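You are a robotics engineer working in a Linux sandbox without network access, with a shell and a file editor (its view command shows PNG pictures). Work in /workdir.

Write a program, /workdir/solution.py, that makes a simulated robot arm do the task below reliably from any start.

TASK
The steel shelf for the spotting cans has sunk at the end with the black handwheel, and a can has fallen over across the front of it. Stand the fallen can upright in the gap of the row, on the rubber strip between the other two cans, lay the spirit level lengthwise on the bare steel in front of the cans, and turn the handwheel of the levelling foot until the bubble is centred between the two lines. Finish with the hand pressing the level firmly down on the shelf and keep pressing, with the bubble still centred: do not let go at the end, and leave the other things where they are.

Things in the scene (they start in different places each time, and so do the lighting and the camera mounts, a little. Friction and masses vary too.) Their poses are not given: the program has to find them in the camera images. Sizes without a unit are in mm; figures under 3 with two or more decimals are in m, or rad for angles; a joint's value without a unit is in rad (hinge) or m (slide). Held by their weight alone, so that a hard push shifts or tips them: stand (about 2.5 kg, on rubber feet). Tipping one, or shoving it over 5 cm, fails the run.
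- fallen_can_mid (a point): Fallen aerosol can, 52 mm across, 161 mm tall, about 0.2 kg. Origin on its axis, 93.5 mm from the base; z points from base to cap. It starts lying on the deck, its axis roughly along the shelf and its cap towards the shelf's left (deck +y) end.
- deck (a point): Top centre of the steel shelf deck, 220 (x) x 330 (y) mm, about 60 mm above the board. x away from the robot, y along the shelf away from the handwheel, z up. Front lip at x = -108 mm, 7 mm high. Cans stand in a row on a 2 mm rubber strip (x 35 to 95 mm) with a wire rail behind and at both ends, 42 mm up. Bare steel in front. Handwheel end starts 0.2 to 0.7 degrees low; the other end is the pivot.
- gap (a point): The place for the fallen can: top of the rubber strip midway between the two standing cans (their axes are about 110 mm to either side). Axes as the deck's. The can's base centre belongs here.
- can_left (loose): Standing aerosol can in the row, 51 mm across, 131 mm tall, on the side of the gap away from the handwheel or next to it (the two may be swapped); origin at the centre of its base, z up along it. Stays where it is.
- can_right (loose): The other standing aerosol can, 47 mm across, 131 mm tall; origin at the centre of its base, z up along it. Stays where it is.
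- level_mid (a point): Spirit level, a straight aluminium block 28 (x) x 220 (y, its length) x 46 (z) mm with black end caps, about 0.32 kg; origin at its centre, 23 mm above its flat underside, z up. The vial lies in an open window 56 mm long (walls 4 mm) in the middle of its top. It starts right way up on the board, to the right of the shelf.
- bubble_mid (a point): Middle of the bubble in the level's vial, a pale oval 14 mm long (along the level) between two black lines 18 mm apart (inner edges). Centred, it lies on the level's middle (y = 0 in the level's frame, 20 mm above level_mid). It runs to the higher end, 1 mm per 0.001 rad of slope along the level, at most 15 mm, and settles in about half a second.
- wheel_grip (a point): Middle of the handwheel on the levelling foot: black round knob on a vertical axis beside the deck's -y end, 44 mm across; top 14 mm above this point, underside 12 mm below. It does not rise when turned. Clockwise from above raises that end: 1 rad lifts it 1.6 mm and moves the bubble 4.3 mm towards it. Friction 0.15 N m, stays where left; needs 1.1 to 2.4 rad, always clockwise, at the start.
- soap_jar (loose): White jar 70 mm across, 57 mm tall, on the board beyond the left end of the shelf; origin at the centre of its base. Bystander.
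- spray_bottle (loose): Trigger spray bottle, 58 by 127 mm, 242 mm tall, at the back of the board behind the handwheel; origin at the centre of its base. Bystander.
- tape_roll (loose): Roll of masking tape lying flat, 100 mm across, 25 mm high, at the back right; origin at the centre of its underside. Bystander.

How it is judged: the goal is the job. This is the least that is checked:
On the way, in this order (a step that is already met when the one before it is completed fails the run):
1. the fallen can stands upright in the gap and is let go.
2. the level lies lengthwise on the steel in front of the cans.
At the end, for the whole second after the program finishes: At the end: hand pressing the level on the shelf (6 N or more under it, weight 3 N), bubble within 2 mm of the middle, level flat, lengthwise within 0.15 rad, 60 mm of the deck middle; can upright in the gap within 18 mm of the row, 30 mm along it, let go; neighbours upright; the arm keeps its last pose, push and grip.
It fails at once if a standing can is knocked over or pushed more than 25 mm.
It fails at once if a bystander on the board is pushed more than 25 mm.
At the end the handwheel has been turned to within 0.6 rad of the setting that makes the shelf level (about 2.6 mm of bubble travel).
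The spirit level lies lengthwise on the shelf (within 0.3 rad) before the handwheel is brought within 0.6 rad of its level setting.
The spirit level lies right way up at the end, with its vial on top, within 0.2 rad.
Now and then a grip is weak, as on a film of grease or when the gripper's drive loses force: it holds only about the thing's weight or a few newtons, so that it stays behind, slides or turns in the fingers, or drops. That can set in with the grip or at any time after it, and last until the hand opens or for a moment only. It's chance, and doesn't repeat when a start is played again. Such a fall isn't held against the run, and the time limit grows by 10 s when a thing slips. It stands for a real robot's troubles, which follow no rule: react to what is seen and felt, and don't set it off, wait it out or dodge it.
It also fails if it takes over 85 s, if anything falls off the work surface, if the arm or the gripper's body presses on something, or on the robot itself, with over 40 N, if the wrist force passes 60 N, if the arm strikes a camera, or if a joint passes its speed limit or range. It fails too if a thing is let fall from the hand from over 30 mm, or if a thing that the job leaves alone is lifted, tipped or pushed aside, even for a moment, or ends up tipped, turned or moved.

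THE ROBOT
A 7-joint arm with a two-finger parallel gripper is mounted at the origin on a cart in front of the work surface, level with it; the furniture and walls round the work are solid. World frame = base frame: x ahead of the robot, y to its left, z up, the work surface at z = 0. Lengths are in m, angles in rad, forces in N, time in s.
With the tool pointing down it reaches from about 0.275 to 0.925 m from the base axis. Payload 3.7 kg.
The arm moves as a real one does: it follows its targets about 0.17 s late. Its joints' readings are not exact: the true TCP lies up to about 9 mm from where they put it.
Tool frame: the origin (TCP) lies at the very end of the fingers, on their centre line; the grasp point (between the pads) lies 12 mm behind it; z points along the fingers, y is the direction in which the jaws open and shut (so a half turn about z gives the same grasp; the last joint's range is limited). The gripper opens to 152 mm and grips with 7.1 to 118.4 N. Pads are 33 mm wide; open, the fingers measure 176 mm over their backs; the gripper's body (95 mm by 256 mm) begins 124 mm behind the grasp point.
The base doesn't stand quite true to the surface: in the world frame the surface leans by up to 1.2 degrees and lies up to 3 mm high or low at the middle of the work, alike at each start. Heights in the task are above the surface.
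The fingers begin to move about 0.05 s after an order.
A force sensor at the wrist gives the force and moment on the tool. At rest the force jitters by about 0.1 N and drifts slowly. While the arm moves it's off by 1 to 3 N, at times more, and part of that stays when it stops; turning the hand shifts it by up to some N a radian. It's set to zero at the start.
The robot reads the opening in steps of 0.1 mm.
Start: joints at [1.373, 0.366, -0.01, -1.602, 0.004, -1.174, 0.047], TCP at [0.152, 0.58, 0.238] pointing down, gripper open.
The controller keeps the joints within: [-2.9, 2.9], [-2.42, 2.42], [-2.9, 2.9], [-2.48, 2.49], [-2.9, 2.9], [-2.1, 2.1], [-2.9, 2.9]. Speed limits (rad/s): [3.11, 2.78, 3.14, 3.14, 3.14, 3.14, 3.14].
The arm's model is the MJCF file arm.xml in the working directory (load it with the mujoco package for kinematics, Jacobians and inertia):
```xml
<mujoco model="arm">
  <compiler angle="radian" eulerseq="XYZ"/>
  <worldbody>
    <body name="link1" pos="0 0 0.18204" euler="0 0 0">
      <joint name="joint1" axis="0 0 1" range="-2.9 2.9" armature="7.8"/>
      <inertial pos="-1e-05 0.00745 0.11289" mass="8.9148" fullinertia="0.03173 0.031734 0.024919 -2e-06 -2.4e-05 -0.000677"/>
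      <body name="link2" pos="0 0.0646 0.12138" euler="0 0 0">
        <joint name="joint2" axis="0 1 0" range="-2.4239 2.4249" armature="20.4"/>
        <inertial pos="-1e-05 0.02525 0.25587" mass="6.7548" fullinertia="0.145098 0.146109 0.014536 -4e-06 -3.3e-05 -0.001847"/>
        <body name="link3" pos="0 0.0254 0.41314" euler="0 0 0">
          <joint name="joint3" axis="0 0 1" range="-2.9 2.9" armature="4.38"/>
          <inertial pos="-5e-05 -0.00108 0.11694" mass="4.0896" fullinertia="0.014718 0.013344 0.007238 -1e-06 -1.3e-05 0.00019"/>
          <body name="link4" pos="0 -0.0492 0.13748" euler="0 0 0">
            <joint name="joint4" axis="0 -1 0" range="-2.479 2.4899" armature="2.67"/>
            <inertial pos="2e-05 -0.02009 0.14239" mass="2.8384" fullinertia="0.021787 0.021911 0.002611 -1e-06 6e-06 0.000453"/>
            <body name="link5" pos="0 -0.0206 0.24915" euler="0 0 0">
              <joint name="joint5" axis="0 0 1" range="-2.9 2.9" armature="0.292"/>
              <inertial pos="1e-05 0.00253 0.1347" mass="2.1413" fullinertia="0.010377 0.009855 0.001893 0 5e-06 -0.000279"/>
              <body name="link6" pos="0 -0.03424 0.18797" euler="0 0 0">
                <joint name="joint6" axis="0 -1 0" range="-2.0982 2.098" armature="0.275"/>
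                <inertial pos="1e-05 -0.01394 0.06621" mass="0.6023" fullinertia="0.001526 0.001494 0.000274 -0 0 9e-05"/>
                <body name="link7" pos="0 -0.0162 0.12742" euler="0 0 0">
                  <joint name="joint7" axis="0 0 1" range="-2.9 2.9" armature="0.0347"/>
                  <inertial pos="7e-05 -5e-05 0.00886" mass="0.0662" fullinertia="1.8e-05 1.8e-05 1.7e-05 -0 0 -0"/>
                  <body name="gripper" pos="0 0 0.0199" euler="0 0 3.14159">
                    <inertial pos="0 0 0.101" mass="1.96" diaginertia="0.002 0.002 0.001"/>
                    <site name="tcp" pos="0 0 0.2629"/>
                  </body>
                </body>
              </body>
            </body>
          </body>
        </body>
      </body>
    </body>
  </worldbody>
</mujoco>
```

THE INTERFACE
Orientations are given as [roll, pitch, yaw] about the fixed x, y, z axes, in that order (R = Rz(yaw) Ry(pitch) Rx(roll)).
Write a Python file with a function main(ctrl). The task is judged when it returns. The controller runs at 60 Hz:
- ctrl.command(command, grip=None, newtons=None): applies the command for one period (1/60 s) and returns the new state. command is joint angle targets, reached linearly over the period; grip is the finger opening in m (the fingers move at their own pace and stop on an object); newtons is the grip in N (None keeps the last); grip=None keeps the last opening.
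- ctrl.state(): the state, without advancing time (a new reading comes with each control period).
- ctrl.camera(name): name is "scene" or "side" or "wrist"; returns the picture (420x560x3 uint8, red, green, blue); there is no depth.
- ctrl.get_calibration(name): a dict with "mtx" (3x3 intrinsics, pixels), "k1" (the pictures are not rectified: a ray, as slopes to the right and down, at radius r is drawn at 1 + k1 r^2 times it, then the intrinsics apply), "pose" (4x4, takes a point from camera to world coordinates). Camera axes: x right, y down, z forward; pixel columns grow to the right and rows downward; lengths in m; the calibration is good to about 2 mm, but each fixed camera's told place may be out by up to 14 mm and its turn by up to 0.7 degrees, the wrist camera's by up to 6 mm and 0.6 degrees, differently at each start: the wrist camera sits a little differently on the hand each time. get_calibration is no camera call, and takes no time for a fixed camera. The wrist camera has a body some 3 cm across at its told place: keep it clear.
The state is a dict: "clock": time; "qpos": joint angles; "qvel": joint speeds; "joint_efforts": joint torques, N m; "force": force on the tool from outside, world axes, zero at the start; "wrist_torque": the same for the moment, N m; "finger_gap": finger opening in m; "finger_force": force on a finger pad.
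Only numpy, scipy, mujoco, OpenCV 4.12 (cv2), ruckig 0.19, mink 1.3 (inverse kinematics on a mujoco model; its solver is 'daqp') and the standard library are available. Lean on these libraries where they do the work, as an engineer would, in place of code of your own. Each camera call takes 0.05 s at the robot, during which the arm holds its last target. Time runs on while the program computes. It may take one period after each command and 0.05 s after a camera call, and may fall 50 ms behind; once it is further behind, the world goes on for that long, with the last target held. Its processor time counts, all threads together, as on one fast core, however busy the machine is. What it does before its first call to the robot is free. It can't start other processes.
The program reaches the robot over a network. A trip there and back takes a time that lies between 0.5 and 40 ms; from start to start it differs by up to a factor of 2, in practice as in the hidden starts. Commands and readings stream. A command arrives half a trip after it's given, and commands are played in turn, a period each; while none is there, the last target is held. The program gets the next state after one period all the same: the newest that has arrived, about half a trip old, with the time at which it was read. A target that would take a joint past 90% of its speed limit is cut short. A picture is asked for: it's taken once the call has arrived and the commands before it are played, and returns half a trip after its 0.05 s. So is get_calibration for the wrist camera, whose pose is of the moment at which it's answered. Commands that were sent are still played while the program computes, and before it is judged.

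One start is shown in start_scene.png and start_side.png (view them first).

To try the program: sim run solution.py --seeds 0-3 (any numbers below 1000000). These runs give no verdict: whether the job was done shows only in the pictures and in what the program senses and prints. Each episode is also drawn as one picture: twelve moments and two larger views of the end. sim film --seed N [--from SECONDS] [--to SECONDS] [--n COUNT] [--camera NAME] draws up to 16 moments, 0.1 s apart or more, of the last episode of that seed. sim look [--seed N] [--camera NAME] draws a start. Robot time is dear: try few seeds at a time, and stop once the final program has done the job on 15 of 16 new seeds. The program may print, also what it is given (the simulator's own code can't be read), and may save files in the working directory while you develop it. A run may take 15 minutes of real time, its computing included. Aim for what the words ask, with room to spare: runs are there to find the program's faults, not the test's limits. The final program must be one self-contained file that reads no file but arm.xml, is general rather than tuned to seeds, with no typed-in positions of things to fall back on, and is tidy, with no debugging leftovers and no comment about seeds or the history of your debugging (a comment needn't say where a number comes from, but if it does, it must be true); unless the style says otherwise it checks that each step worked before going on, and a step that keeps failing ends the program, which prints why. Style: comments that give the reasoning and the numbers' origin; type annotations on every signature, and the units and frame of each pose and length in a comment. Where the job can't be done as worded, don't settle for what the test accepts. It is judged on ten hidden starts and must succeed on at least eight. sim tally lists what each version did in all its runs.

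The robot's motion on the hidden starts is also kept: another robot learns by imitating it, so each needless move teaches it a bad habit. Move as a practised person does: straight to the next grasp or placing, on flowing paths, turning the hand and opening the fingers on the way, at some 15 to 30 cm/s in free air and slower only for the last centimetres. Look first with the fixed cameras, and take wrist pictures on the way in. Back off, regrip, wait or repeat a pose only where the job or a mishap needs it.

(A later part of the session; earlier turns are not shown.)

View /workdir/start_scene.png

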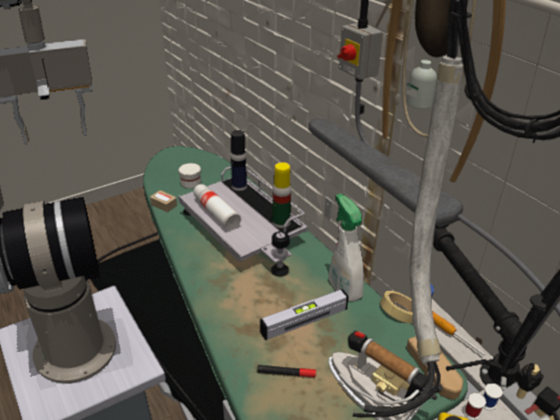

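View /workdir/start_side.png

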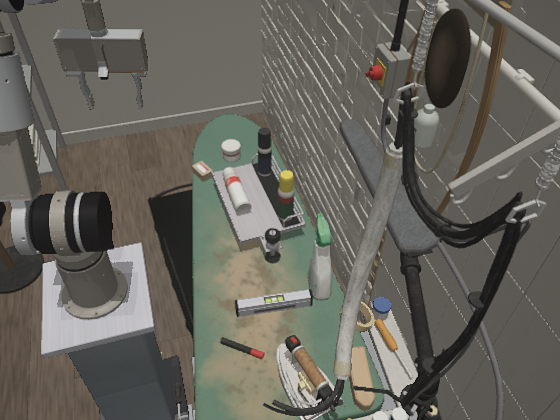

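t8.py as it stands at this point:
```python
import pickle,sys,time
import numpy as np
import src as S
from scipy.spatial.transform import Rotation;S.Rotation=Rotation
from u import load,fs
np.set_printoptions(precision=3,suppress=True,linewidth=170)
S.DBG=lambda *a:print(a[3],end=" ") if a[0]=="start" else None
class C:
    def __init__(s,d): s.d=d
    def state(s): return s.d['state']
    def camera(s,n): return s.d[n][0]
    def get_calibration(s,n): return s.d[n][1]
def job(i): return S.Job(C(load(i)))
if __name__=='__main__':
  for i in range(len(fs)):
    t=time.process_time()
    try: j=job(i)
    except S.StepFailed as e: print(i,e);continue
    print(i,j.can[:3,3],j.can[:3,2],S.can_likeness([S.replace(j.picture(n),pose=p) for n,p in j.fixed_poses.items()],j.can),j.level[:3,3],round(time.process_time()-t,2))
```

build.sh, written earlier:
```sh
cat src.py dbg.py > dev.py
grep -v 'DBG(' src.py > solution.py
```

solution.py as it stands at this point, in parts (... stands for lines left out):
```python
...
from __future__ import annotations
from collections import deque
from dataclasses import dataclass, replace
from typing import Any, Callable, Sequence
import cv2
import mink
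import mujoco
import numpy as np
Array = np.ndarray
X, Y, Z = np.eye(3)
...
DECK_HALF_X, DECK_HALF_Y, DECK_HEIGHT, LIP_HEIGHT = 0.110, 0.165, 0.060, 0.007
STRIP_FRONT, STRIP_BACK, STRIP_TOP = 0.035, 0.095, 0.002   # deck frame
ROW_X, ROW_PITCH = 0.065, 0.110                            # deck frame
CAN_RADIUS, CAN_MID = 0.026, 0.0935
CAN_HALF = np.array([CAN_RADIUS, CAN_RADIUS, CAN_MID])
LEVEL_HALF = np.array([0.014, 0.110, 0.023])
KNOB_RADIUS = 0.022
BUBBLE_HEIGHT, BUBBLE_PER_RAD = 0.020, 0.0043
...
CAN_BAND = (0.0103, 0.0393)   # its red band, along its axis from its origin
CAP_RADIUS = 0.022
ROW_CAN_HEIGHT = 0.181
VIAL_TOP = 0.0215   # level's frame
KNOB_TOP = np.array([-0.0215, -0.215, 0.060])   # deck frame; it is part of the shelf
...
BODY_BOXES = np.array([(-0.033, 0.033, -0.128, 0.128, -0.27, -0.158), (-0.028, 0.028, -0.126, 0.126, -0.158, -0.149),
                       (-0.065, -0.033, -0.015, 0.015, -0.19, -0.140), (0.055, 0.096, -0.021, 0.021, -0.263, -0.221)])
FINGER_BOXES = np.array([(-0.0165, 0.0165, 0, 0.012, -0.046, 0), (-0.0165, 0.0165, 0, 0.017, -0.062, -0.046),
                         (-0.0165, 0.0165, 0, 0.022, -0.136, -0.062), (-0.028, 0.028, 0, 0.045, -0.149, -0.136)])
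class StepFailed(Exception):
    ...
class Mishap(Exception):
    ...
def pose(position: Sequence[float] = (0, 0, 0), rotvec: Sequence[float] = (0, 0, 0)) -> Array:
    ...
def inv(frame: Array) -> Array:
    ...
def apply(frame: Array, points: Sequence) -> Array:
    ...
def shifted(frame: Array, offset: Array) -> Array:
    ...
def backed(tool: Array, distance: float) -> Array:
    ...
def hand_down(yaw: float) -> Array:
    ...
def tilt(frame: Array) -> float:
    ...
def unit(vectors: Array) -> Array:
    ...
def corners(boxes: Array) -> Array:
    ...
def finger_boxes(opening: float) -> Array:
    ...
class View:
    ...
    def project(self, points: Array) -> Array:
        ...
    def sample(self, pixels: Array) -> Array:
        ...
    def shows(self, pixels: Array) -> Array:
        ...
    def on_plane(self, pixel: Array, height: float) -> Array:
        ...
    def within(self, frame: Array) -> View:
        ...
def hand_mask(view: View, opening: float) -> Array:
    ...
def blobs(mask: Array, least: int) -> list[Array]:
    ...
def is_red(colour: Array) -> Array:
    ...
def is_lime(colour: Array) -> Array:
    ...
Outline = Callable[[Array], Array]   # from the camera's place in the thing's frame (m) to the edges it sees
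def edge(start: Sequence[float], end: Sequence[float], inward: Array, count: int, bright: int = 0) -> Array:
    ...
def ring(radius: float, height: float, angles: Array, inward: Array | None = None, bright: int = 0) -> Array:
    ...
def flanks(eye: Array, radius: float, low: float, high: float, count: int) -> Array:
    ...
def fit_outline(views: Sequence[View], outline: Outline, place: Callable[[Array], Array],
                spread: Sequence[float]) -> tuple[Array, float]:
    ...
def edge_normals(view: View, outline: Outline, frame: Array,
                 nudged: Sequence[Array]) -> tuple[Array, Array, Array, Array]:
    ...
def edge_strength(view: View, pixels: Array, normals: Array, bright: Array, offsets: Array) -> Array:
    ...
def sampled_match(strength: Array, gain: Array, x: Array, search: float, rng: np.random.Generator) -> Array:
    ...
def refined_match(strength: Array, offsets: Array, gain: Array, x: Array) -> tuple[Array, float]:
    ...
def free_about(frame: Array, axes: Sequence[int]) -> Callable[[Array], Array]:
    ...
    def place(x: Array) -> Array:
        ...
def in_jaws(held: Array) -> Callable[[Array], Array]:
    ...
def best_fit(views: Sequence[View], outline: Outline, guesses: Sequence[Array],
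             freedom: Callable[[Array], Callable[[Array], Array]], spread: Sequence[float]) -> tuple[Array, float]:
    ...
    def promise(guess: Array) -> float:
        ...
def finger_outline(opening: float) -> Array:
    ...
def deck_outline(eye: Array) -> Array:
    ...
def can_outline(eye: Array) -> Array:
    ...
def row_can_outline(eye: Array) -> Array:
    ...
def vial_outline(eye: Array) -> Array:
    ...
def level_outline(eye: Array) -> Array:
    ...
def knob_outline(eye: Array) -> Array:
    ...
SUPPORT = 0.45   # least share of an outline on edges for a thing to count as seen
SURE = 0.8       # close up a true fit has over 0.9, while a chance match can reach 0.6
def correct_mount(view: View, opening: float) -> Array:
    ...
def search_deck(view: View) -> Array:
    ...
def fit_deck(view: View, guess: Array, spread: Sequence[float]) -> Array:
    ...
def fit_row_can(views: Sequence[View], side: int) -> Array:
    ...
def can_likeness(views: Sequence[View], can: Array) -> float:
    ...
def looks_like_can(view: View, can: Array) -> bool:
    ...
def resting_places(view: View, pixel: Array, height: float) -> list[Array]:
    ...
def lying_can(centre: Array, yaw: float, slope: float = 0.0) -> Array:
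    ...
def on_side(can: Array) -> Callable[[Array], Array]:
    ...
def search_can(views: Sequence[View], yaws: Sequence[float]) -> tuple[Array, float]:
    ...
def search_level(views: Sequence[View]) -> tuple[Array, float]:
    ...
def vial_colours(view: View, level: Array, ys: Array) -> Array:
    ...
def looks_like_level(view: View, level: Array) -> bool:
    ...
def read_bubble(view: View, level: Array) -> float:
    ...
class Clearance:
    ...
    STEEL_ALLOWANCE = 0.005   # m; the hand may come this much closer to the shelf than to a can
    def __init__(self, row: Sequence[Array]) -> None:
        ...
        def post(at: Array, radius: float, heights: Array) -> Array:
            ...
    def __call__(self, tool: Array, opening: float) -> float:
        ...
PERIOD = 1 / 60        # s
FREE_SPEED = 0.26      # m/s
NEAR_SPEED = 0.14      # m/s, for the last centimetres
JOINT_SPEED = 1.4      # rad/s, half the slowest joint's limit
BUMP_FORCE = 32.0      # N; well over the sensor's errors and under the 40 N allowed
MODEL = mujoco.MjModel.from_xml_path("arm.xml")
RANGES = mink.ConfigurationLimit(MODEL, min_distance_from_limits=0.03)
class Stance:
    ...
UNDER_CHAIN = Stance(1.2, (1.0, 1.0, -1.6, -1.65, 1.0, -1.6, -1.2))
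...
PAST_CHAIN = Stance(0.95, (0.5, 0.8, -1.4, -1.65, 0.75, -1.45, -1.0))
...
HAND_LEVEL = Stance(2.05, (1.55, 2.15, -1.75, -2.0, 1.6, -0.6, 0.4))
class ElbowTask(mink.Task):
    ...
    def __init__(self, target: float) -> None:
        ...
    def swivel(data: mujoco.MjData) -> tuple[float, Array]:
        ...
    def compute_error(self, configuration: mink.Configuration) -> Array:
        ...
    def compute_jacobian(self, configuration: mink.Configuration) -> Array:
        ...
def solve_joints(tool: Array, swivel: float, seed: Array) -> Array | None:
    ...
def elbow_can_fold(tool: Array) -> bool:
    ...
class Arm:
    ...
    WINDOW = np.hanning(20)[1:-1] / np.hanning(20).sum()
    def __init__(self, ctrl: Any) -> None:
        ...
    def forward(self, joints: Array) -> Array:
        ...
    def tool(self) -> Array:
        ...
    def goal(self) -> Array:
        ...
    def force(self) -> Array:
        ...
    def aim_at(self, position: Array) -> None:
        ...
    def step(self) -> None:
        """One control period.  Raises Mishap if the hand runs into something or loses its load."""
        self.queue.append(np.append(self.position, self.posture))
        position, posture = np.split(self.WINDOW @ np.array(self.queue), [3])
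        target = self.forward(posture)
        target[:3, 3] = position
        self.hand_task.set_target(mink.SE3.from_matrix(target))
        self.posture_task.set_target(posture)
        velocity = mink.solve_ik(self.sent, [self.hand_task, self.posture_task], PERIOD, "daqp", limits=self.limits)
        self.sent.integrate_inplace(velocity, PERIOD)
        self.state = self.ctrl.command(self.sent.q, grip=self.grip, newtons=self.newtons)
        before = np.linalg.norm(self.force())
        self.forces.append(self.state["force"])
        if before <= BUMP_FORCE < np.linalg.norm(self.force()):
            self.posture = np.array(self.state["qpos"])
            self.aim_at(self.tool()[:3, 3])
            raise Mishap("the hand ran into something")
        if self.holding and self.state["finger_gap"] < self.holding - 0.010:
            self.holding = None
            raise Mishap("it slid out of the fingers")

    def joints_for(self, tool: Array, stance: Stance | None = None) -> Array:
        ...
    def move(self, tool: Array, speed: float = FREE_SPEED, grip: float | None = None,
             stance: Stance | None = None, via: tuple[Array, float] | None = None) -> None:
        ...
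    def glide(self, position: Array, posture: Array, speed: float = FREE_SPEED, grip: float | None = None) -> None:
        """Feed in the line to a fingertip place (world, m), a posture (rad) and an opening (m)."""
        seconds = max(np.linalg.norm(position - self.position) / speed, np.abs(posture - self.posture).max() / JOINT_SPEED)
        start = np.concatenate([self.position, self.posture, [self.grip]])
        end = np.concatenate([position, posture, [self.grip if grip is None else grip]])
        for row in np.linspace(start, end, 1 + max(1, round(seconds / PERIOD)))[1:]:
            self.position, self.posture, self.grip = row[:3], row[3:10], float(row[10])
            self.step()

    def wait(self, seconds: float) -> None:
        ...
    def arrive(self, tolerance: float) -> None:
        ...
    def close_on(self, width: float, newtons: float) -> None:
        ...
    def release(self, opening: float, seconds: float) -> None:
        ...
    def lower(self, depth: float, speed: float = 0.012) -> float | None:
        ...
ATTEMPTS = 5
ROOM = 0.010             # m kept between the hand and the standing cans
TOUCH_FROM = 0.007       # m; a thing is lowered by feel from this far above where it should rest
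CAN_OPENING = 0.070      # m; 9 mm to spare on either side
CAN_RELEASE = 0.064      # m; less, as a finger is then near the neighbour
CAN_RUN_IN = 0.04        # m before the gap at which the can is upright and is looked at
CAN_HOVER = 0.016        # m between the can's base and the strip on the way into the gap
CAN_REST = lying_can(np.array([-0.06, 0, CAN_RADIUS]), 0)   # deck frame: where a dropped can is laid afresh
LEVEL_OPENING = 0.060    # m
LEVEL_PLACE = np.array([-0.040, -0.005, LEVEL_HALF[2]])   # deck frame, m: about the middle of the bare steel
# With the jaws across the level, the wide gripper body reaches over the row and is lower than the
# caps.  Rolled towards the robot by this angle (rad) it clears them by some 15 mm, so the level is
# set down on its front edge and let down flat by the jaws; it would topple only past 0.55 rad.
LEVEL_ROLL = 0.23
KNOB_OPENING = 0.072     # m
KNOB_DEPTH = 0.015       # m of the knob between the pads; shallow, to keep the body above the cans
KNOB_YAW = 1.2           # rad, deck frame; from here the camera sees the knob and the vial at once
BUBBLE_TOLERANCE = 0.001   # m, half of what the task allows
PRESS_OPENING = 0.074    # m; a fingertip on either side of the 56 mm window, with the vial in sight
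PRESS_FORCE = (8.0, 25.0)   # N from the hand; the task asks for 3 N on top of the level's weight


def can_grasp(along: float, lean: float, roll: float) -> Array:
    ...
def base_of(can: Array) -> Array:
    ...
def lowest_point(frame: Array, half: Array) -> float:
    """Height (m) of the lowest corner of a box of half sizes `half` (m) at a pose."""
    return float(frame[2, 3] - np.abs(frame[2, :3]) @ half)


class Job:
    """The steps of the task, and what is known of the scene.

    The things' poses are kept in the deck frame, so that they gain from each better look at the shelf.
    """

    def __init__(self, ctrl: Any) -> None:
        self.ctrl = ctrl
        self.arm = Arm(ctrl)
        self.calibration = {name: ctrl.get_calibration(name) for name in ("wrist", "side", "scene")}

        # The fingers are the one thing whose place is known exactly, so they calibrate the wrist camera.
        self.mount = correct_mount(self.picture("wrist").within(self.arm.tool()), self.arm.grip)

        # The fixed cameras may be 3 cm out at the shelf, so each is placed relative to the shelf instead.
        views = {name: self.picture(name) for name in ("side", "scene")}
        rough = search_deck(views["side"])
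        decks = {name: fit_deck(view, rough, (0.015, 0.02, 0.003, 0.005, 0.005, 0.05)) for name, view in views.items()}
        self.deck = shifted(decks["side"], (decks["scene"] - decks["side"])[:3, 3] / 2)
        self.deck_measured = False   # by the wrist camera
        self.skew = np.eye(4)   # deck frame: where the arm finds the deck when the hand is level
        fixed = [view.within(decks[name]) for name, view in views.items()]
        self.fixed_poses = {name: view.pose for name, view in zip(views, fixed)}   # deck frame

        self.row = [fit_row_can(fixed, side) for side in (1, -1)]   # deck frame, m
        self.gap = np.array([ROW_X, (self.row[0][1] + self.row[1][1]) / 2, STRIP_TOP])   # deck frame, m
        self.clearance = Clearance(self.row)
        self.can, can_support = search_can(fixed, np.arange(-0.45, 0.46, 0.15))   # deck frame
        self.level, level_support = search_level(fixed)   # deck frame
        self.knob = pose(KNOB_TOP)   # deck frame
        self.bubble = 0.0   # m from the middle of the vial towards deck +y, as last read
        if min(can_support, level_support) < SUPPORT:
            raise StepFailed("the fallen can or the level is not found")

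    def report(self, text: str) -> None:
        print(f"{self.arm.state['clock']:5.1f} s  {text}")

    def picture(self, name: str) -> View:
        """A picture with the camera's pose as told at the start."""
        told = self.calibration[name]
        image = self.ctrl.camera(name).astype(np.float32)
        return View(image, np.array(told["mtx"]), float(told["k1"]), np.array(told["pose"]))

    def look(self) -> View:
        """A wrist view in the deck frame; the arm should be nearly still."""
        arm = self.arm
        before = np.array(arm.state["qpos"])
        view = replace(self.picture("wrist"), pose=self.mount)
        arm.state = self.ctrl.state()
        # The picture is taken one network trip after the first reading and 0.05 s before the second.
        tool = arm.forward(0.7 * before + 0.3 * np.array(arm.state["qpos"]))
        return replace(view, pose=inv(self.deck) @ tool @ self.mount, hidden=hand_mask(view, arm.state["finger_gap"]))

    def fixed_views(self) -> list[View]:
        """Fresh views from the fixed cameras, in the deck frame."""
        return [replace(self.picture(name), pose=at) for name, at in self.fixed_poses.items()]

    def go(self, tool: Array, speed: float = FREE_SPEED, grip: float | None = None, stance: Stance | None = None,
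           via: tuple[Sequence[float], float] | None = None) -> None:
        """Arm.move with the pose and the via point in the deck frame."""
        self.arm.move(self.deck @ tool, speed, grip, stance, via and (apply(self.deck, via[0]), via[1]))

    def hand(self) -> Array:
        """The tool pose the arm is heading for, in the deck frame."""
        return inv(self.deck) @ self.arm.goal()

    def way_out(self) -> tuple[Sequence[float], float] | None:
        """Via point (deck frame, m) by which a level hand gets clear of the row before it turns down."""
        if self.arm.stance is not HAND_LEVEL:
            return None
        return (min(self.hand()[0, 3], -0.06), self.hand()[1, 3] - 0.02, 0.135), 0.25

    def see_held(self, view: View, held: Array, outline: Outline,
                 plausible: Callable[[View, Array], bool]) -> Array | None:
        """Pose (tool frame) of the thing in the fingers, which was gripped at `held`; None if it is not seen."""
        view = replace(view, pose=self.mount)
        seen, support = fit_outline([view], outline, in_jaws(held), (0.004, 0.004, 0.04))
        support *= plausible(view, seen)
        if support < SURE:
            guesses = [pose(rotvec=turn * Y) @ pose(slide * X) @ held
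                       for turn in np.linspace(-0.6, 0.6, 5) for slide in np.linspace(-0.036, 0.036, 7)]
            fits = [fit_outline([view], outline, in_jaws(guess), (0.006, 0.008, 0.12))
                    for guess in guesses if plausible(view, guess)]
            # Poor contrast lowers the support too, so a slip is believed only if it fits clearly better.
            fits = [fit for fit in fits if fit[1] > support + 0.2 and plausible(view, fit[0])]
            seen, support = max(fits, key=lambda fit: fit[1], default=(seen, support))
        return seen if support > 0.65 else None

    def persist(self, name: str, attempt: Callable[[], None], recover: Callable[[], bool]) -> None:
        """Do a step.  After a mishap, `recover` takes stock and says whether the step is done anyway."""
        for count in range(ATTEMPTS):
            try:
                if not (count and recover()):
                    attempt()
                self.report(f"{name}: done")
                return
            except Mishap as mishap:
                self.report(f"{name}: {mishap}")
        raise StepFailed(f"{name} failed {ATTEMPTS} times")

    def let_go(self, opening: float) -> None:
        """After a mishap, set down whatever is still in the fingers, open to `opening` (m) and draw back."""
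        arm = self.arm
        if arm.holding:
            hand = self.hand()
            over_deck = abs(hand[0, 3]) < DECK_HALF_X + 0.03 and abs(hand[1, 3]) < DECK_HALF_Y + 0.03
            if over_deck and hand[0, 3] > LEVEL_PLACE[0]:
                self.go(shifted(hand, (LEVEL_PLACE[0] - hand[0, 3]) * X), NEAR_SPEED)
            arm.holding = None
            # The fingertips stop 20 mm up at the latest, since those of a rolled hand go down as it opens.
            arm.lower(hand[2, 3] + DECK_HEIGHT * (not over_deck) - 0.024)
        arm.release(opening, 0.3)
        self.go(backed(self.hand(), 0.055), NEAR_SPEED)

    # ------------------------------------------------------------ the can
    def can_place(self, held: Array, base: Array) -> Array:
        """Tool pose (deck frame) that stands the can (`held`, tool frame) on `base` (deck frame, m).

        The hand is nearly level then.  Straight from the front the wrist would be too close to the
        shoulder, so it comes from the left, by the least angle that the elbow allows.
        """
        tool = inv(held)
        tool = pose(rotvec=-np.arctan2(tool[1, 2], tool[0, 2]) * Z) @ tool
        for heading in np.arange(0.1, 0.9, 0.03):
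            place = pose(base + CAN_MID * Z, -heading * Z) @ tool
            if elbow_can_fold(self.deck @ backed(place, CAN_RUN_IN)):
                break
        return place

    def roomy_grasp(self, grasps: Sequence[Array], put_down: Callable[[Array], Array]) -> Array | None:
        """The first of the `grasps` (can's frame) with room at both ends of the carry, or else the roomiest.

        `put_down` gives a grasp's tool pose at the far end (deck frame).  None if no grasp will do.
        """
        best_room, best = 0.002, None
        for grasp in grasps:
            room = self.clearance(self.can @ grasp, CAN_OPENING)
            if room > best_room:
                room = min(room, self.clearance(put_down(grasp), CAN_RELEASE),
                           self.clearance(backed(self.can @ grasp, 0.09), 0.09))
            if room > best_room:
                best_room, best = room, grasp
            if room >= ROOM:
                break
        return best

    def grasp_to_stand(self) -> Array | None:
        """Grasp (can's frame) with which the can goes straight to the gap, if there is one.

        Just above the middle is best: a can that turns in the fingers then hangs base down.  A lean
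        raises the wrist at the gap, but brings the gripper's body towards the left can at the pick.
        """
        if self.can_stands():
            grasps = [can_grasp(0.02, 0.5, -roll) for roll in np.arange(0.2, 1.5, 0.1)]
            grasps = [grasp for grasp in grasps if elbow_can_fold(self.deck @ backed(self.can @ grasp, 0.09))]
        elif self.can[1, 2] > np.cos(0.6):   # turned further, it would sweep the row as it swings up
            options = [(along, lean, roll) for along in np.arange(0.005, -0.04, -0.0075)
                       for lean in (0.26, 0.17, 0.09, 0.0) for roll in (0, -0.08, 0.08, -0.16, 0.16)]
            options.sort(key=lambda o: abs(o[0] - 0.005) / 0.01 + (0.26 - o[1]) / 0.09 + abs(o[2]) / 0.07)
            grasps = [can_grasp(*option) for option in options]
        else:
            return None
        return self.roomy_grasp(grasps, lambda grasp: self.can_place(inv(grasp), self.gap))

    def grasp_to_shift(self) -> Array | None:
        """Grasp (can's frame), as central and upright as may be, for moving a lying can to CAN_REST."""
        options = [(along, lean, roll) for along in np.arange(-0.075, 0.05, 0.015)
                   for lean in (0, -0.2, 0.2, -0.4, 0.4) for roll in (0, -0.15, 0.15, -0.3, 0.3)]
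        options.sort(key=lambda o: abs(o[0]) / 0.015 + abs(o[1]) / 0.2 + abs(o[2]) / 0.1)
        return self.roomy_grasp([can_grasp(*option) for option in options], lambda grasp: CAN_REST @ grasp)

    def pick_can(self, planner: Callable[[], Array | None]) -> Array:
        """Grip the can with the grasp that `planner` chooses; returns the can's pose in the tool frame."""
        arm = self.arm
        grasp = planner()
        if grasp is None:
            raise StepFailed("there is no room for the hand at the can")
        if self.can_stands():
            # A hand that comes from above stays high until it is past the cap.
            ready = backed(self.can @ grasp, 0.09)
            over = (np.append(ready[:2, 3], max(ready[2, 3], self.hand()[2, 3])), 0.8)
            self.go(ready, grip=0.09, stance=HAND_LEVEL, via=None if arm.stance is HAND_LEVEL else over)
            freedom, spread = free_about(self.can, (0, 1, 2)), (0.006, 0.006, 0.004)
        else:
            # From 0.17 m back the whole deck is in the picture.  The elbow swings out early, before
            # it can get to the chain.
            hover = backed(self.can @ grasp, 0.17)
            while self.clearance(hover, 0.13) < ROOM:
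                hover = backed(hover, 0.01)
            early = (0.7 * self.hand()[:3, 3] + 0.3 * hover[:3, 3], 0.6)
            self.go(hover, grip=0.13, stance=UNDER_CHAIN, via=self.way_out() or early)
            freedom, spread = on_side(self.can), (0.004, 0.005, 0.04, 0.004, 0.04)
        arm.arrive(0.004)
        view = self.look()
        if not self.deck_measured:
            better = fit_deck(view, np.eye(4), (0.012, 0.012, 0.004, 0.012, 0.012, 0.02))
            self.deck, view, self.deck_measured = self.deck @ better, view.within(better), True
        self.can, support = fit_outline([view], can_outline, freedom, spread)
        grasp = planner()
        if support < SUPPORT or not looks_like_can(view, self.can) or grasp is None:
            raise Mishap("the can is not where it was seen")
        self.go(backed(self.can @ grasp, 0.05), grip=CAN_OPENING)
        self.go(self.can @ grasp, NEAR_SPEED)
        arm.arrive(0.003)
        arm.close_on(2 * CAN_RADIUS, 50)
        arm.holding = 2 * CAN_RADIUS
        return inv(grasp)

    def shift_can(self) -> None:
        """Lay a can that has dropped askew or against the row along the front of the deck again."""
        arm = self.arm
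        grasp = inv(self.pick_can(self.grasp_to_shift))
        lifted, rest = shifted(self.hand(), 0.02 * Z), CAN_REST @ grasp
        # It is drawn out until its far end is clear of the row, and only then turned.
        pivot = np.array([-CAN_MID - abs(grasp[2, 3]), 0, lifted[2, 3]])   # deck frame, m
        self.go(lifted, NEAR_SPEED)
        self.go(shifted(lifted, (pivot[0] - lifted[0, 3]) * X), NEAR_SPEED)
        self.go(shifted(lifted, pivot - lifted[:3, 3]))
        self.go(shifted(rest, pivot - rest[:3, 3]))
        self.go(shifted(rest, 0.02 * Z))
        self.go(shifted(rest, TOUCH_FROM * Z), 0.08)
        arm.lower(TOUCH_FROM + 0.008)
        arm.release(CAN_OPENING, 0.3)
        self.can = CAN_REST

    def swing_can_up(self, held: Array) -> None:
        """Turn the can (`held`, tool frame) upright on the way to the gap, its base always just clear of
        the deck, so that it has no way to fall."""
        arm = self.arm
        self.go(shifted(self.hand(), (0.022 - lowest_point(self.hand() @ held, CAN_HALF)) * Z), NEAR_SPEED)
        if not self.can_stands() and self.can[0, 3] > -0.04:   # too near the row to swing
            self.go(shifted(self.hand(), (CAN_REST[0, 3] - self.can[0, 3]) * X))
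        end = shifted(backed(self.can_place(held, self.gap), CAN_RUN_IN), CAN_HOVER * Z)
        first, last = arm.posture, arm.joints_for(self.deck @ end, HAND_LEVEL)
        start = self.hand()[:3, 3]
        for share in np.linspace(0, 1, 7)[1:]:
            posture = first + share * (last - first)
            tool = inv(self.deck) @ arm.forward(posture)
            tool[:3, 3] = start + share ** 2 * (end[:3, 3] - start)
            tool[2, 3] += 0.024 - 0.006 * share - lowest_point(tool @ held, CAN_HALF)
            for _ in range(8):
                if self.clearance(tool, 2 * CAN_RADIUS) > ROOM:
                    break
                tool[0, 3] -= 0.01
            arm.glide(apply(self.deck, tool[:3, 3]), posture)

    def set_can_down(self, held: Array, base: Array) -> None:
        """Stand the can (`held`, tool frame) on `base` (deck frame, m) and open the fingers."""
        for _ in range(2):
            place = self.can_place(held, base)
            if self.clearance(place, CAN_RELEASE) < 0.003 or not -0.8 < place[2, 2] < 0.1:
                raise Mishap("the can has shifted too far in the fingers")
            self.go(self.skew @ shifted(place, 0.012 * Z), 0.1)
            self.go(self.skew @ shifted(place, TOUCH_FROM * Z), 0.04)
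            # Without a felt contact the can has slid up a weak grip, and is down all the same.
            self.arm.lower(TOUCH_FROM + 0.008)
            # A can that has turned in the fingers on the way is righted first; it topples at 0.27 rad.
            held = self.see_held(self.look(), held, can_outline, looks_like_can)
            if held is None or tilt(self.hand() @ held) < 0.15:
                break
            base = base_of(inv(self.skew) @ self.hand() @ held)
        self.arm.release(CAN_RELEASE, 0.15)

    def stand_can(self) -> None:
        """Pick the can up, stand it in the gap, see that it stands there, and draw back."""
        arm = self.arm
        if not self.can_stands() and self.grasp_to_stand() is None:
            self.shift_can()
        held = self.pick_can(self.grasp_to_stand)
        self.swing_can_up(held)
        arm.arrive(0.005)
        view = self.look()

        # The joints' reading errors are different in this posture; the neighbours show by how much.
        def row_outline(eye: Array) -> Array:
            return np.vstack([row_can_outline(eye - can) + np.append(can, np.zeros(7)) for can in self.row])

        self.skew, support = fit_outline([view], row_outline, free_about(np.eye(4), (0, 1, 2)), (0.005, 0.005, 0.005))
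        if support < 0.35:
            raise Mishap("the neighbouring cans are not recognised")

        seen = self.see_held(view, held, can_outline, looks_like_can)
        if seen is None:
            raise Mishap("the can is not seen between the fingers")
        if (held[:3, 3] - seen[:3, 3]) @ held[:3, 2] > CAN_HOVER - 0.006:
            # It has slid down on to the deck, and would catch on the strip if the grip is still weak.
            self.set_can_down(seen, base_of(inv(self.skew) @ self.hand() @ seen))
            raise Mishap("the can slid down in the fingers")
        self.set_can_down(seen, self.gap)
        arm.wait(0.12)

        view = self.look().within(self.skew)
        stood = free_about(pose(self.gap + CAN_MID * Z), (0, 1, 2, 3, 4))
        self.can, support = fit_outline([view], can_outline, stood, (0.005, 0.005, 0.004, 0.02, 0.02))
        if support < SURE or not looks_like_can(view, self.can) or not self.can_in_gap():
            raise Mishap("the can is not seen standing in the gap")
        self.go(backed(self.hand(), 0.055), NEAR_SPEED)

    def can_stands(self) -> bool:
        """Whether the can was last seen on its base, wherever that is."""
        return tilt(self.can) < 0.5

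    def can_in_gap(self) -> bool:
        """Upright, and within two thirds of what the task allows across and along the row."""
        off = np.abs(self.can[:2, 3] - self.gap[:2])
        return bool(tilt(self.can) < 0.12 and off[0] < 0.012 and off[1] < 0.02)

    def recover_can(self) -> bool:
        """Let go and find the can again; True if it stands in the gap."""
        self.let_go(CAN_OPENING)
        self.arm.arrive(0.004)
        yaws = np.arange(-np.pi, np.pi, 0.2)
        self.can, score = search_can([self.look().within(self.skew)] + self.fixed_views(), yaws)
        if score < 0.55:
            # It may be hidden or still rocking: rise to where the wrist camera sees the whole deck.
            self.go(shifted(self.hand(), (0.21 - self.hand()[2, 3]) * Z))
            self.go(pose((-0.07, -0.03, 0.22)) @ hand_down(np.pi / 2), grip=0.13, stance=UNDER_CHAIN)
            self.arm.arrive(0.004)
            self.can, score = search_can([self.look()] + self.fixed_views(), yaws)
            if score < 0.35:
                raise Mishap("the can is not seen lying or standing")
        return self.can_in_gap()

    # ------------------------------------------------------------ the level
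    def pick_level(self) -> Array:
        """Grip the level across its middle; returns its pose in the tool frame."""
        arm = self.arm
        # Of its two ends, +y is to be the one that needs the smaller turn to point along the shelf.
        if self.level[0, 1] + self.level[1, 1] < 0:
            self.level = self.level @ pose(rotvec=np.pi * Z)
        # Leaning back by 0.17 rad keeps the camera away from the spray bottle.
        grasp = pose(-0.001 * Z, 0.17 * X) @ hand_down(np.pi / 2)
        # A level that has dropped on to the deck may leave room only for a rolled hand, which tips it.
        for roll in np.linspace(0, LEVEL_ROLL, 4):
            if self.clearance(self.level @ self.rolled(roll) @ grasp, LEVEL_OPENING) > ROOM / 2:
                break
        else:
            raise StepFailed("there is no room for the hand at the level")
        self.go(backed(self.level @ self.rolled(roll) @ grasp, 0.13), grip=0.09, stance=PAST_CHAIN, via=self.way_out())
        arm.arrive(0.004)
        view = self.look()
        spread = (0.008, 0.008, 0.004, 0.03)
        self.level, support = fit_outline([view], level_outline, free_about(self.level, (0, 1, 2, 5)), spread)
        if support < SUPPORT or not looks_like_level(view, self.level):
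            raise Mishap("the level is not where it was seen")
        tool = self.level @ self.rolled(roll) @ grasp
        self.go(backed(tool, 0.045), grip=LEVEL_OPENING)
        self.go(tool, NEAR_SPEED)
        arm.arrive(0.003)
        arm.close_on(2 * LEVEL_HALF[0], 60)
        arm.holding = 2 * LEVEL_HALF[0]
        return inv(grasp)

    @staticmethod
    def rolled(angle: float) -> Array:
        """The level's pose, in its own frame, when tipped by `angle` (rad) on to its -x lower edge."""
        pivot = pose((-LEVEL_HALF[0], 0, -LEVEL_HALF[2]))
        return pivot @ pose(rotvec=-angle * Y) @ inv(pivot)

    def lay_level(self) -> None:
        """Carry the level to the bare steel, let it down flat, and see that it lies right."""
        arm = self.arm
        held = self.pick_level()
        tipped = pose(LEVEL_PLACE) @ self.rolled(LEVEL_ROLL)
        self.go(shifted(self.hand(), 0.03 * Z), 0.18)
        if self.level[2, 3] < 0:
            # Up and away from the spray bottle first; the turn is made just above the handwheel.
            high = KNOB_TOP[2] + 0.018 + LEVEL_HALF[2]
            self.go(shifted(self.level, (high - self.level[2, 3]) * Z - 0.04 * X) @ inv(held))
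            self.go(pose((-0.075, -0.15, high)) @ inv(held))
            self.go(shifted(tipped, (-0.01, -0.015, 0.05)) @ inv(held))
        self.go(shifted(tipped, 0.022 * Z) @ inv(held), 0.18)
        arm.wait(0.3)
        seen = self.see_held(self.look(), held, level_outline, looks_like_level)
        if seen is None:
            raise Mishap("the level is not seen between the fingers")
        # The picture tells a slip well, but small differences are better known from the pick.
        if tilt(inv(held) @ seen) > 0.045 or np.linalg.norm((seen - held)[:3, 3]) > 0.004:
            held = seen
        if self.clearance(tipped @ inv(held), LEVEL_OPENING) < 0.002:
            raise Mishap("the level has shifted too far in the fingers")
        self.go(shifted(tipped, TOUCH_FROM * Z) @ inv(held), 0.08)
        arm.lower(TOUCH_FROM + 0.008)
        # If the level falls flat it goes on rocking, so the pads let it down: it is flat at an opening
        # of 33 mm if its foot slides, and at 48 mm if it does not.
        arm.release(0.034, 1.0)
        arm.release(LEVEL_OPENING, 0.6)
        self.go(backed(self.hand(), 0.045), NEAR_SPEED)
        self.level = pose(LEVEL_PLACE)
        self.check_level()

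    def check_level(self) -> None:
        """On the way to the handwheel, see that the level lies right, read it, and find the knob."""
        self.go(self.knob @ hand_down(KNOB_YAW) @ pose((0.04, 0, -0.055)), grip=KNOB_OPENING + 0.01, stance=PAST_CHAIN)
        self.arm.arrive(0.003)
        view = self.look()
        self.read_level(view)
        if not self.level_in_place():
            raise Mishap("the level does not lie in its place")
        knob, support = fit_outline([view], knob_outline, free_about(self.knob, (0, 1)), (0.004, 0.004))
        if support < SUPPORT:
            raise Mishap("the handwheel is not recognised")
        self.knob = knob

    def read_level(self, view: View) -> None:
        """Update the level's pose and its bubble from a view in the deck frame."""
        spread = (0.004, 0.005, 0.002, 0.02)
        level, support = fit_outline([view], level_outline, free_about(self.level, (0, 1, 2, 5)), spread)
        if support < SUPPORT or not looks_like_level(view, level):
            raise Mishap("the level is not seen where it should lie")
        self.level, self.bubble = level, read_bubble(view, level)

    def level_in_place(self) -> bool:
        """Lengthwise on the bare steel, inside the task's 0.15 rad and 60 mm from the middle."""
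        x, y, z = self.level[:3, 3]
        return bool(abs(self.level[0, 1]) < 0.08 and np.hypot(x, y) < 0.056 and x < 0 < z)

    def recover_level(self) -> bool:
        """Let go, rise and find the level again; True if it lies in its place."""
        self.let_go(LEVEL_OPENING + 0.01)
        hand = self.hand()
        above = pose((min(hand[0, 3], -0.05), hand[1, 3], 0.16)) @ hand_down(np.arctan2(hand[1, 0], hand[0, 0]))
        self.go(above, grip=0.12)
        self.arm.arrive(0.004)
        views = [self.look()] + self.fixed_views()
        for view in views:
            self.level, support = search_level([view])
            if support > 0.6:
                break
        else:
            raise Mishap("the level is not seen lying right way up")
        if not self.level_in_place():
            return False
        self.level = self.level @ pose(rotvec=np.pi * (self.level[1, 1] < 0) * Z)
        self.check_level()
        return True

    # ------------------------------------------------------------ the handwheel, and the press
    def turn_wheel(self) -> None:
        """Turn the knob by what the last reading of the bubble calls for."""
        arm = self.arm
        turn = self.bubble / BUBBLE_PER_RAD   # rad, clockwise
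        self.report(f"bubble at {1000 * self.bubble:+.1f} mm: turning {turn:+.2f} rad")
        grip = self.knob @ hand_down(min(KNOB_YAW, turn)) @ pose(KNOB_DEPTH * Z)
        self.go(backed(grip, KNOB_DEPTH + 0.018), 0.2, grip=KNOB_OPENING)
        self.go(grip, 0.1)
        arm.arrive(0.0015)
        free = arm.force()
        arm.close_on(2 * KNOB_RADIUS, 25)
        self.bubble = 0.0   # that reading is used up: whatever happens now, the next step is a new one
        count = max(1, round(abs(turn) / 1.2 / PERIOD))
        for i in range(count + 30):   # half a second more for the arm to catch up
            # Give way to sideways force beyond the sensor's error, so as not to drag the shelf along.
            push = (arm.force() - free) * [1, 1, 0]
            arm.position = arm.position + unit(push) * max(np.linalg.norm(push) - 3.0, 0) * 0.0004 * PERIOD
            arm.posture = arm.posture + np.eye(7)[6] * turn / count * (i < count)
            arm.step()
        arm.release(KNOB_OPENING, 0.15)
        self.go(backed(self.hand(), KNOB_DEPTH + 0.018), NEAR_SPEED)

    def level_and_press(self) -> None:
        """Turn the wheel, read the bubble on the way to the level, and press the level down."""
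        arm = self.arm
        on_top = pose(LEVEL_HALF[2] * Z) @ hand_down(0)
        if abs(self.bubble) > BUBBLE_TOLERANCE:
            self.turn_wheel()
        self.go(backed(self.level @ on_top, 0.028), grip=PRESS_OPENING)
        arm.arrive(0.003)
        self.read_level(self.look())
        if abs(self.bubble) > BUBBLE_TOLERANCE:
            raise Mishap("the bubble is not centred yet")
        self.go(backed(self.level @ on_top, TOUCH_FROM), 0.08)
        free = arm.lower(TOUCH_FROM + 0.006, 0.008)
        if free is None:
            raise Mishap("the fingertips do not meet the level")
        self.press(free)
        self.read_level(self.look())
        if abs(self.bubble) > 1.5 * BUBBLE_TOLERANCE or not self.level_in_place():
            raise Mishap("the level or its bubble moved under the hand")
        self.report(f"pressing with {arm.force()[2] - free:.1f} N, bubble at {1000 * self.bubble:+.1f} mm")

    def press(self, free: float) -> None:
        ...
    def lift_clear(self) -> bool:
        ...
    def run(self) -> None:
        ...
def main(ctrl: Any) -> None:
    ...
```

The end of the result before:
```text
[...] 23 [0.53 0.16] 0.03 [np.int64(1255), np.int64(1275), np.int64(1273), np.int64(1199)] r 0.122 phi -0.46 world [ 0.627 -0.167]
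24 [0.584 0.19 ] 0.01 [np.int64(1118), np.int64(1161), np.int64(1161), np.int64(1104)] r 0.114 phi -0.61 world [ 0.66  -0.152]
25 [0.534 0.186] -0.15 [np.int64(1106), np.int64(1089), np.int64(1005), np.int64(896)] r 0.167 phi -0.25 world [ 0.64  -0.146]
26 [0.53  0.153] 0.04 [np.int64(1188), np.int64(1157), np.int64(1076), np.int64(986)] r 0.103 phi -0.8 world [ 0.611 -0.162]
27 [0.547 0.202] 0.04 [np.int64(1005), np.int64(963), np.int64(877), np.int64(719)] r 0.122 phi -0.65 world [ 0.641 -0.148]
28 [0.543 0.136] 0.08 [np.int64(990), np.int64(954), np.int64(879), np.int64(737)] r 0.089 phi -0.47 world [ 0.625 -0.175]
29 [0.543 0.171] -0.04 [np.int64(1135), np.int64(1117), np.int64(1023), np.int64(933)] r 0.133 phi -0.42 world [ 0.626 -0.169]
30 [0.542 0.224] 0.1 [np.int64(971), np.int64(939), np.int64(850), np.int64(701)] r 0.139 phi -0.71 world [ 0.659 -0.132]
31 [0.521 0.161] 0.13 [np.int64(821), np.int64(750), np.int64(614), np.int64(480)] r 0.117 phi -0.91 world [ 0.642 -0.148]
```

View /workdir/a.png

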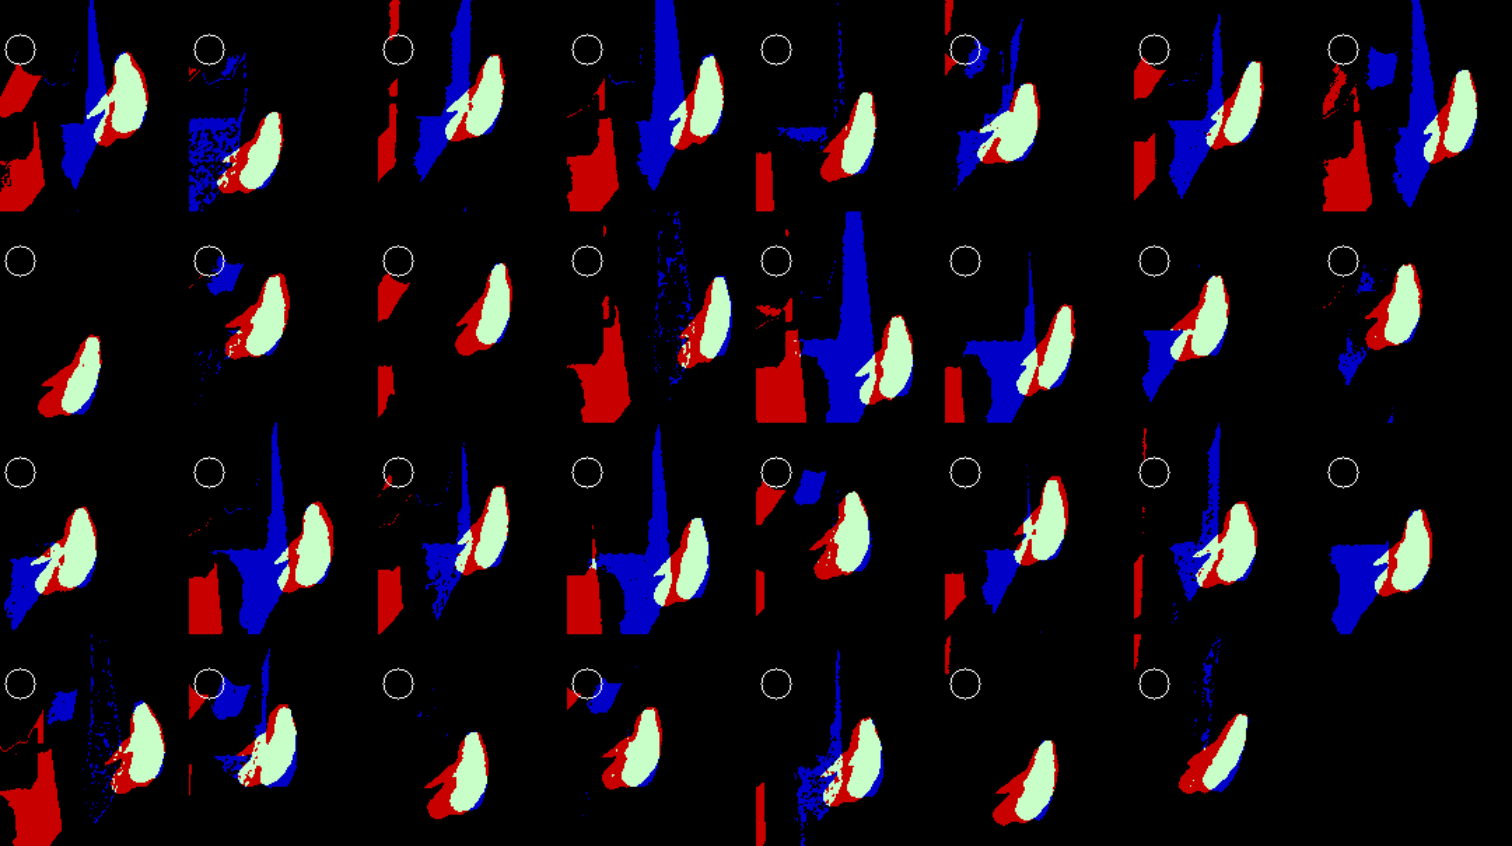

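```bash
cd /workdir && cat > ed9.py <<'E'
exec(open('ed1.py').read().split("rep('''")[0])
between("    def turn_wheel(self)","    def level_and_press",'''    def knob_grip(self, yaw: float) -> Array:
        """Tool pose (deck frame) that holds the knob with the hand at `yaw` (rad), its +y side raised."""
        half = KNOB_DEPTH / 2 * Z
        return self.knob @ hand_down(yaw) @ pose(half, -KNOB_ROLL * X) @ pose(half)

    def turn_wheel(self) -> None:
        """Turn the knob by what the last reading of the bubble calls for."""
        arm = self.arm
        turn = float(np.clip(self.bubble / BUBBLE_PER_RAD, -KNOB_STROKE, KNOB_STROKE))   # rad, clockwise
        self.report(f"bubble at {1000 * self.bubble:+.1f} mm: turning {turn:+.2f} rad")
        # The yaw stays between 0 and KNOB_STROKE, so only the raised side passes over the bottle and the row.
        yaws = np.linspace(max(turn, 0), max(-turn, 0), 2 + int(abs(turn) / 0.12))
        grip = self.knob_grip(yaws[0])
        self.go(backed(grip, KNOB_DEPTH + 0.018), 0.2, grip=KNOB_OPENING)
        self.go(grip, 0.1)
        arm.arrive(0.0015)
        free = arm.force()
        arm.close_on(2 * KNOB_RADIUS, 25)
        self.bubble = 0.0   # that reading is used up: whatever happens now, the next step is a new one
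        give = np.zeros(3)   # deck frame, m
        for yaw in yaws[1:]:
            # Give way to sideways force beyond the sensor's error, so as not to drag the shelf along.
            push = (arm.force() - free) @ self.deck[:3, :3] * [1, 1, 0]
            give += unit(push) * max(np.linalg.norm(push) - 3.0, 0) * 3e-5
            self.go(shifted(self.knob_grip(yaw), give))
            DBG("   turning", arm.force() - free, arm.state["wrist_torque"], arm.state["finger_force"], arm.state["finger_gap"])
        arm.wait(0.5)   # for the arm to catch up
        arm.release(KNOB_OPENING, 0.15)
        self.go(backed(self.hand(), KNOB_DEPTH + 0.018), NEAR_SPEED)

''')
rep('''KNOB_YAW = 1.2  ''','''# The spray bottle's nozzle, as high as the finger carriages, was seen as close as 80 mm to the knob's
# axis.  This roll (rad) draws the carriage that passes it in by 14 mm and lifts it by 7 mm.
KNOB_ROLL = 0.1
KNOB_STROKE = 2.6        # rad in one grip; the task needs 2.4 at most
KNOB_YAW = 1.2  ''')
rep('''            self.aim_at(self.tool()[:3, 3])
            raise Mishap("the hand ran''','''            self.aim_at(self.tool()[:3, 3] + 0.004 * unit(self.force()))   # give way, to shed the force
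            raise Mishap("the hand ran''')
rep('''        seconds = max(np.linalg.norm(position - self.position) / speed, np.abs(posture - self.posture).max() / JOINT_SPEED)
''','''        seconds = max(np.linalg.norm(position - self.position) / speed,
                      np.abs(posture - self.posture).max() / JOINT_SPEED)
''')
open('src.py','w').write(s)
E
python ed9.py; sh build.sh; cat > t15.py <<'E'
from t8 import *
import cv2
S.DBG=print
d=load(16)
try: job(16)
except Exception as e: print(e)
cv2.imwrite('a.png',cv2.resize(np.hstack([d[n][0][100:400,120:420,::-1] for n in ('side','scene')]),None,fx=2.5,fy=2.5,interpolation=cv2.INTER_CUBIC))
E
python t15.py
```

View /workdir/a.png

```text
deck [0.538 0.188 0.068] [ 0.016 -0.004  0.056] 0.9583333333333334
deck [0.512 0.215 0.059] [-0.001  0.     0.072] 0.6916666666666667
start [array([0.064, 0.113, 0.002]), array([ 0.062, -0.106,  0.002])] [-0.062 -0.078  0.026] 0.4114583333333333 [-0.098 -0.373 -0.037] 0.7708333333333334
the fallen can or the level is not found
```

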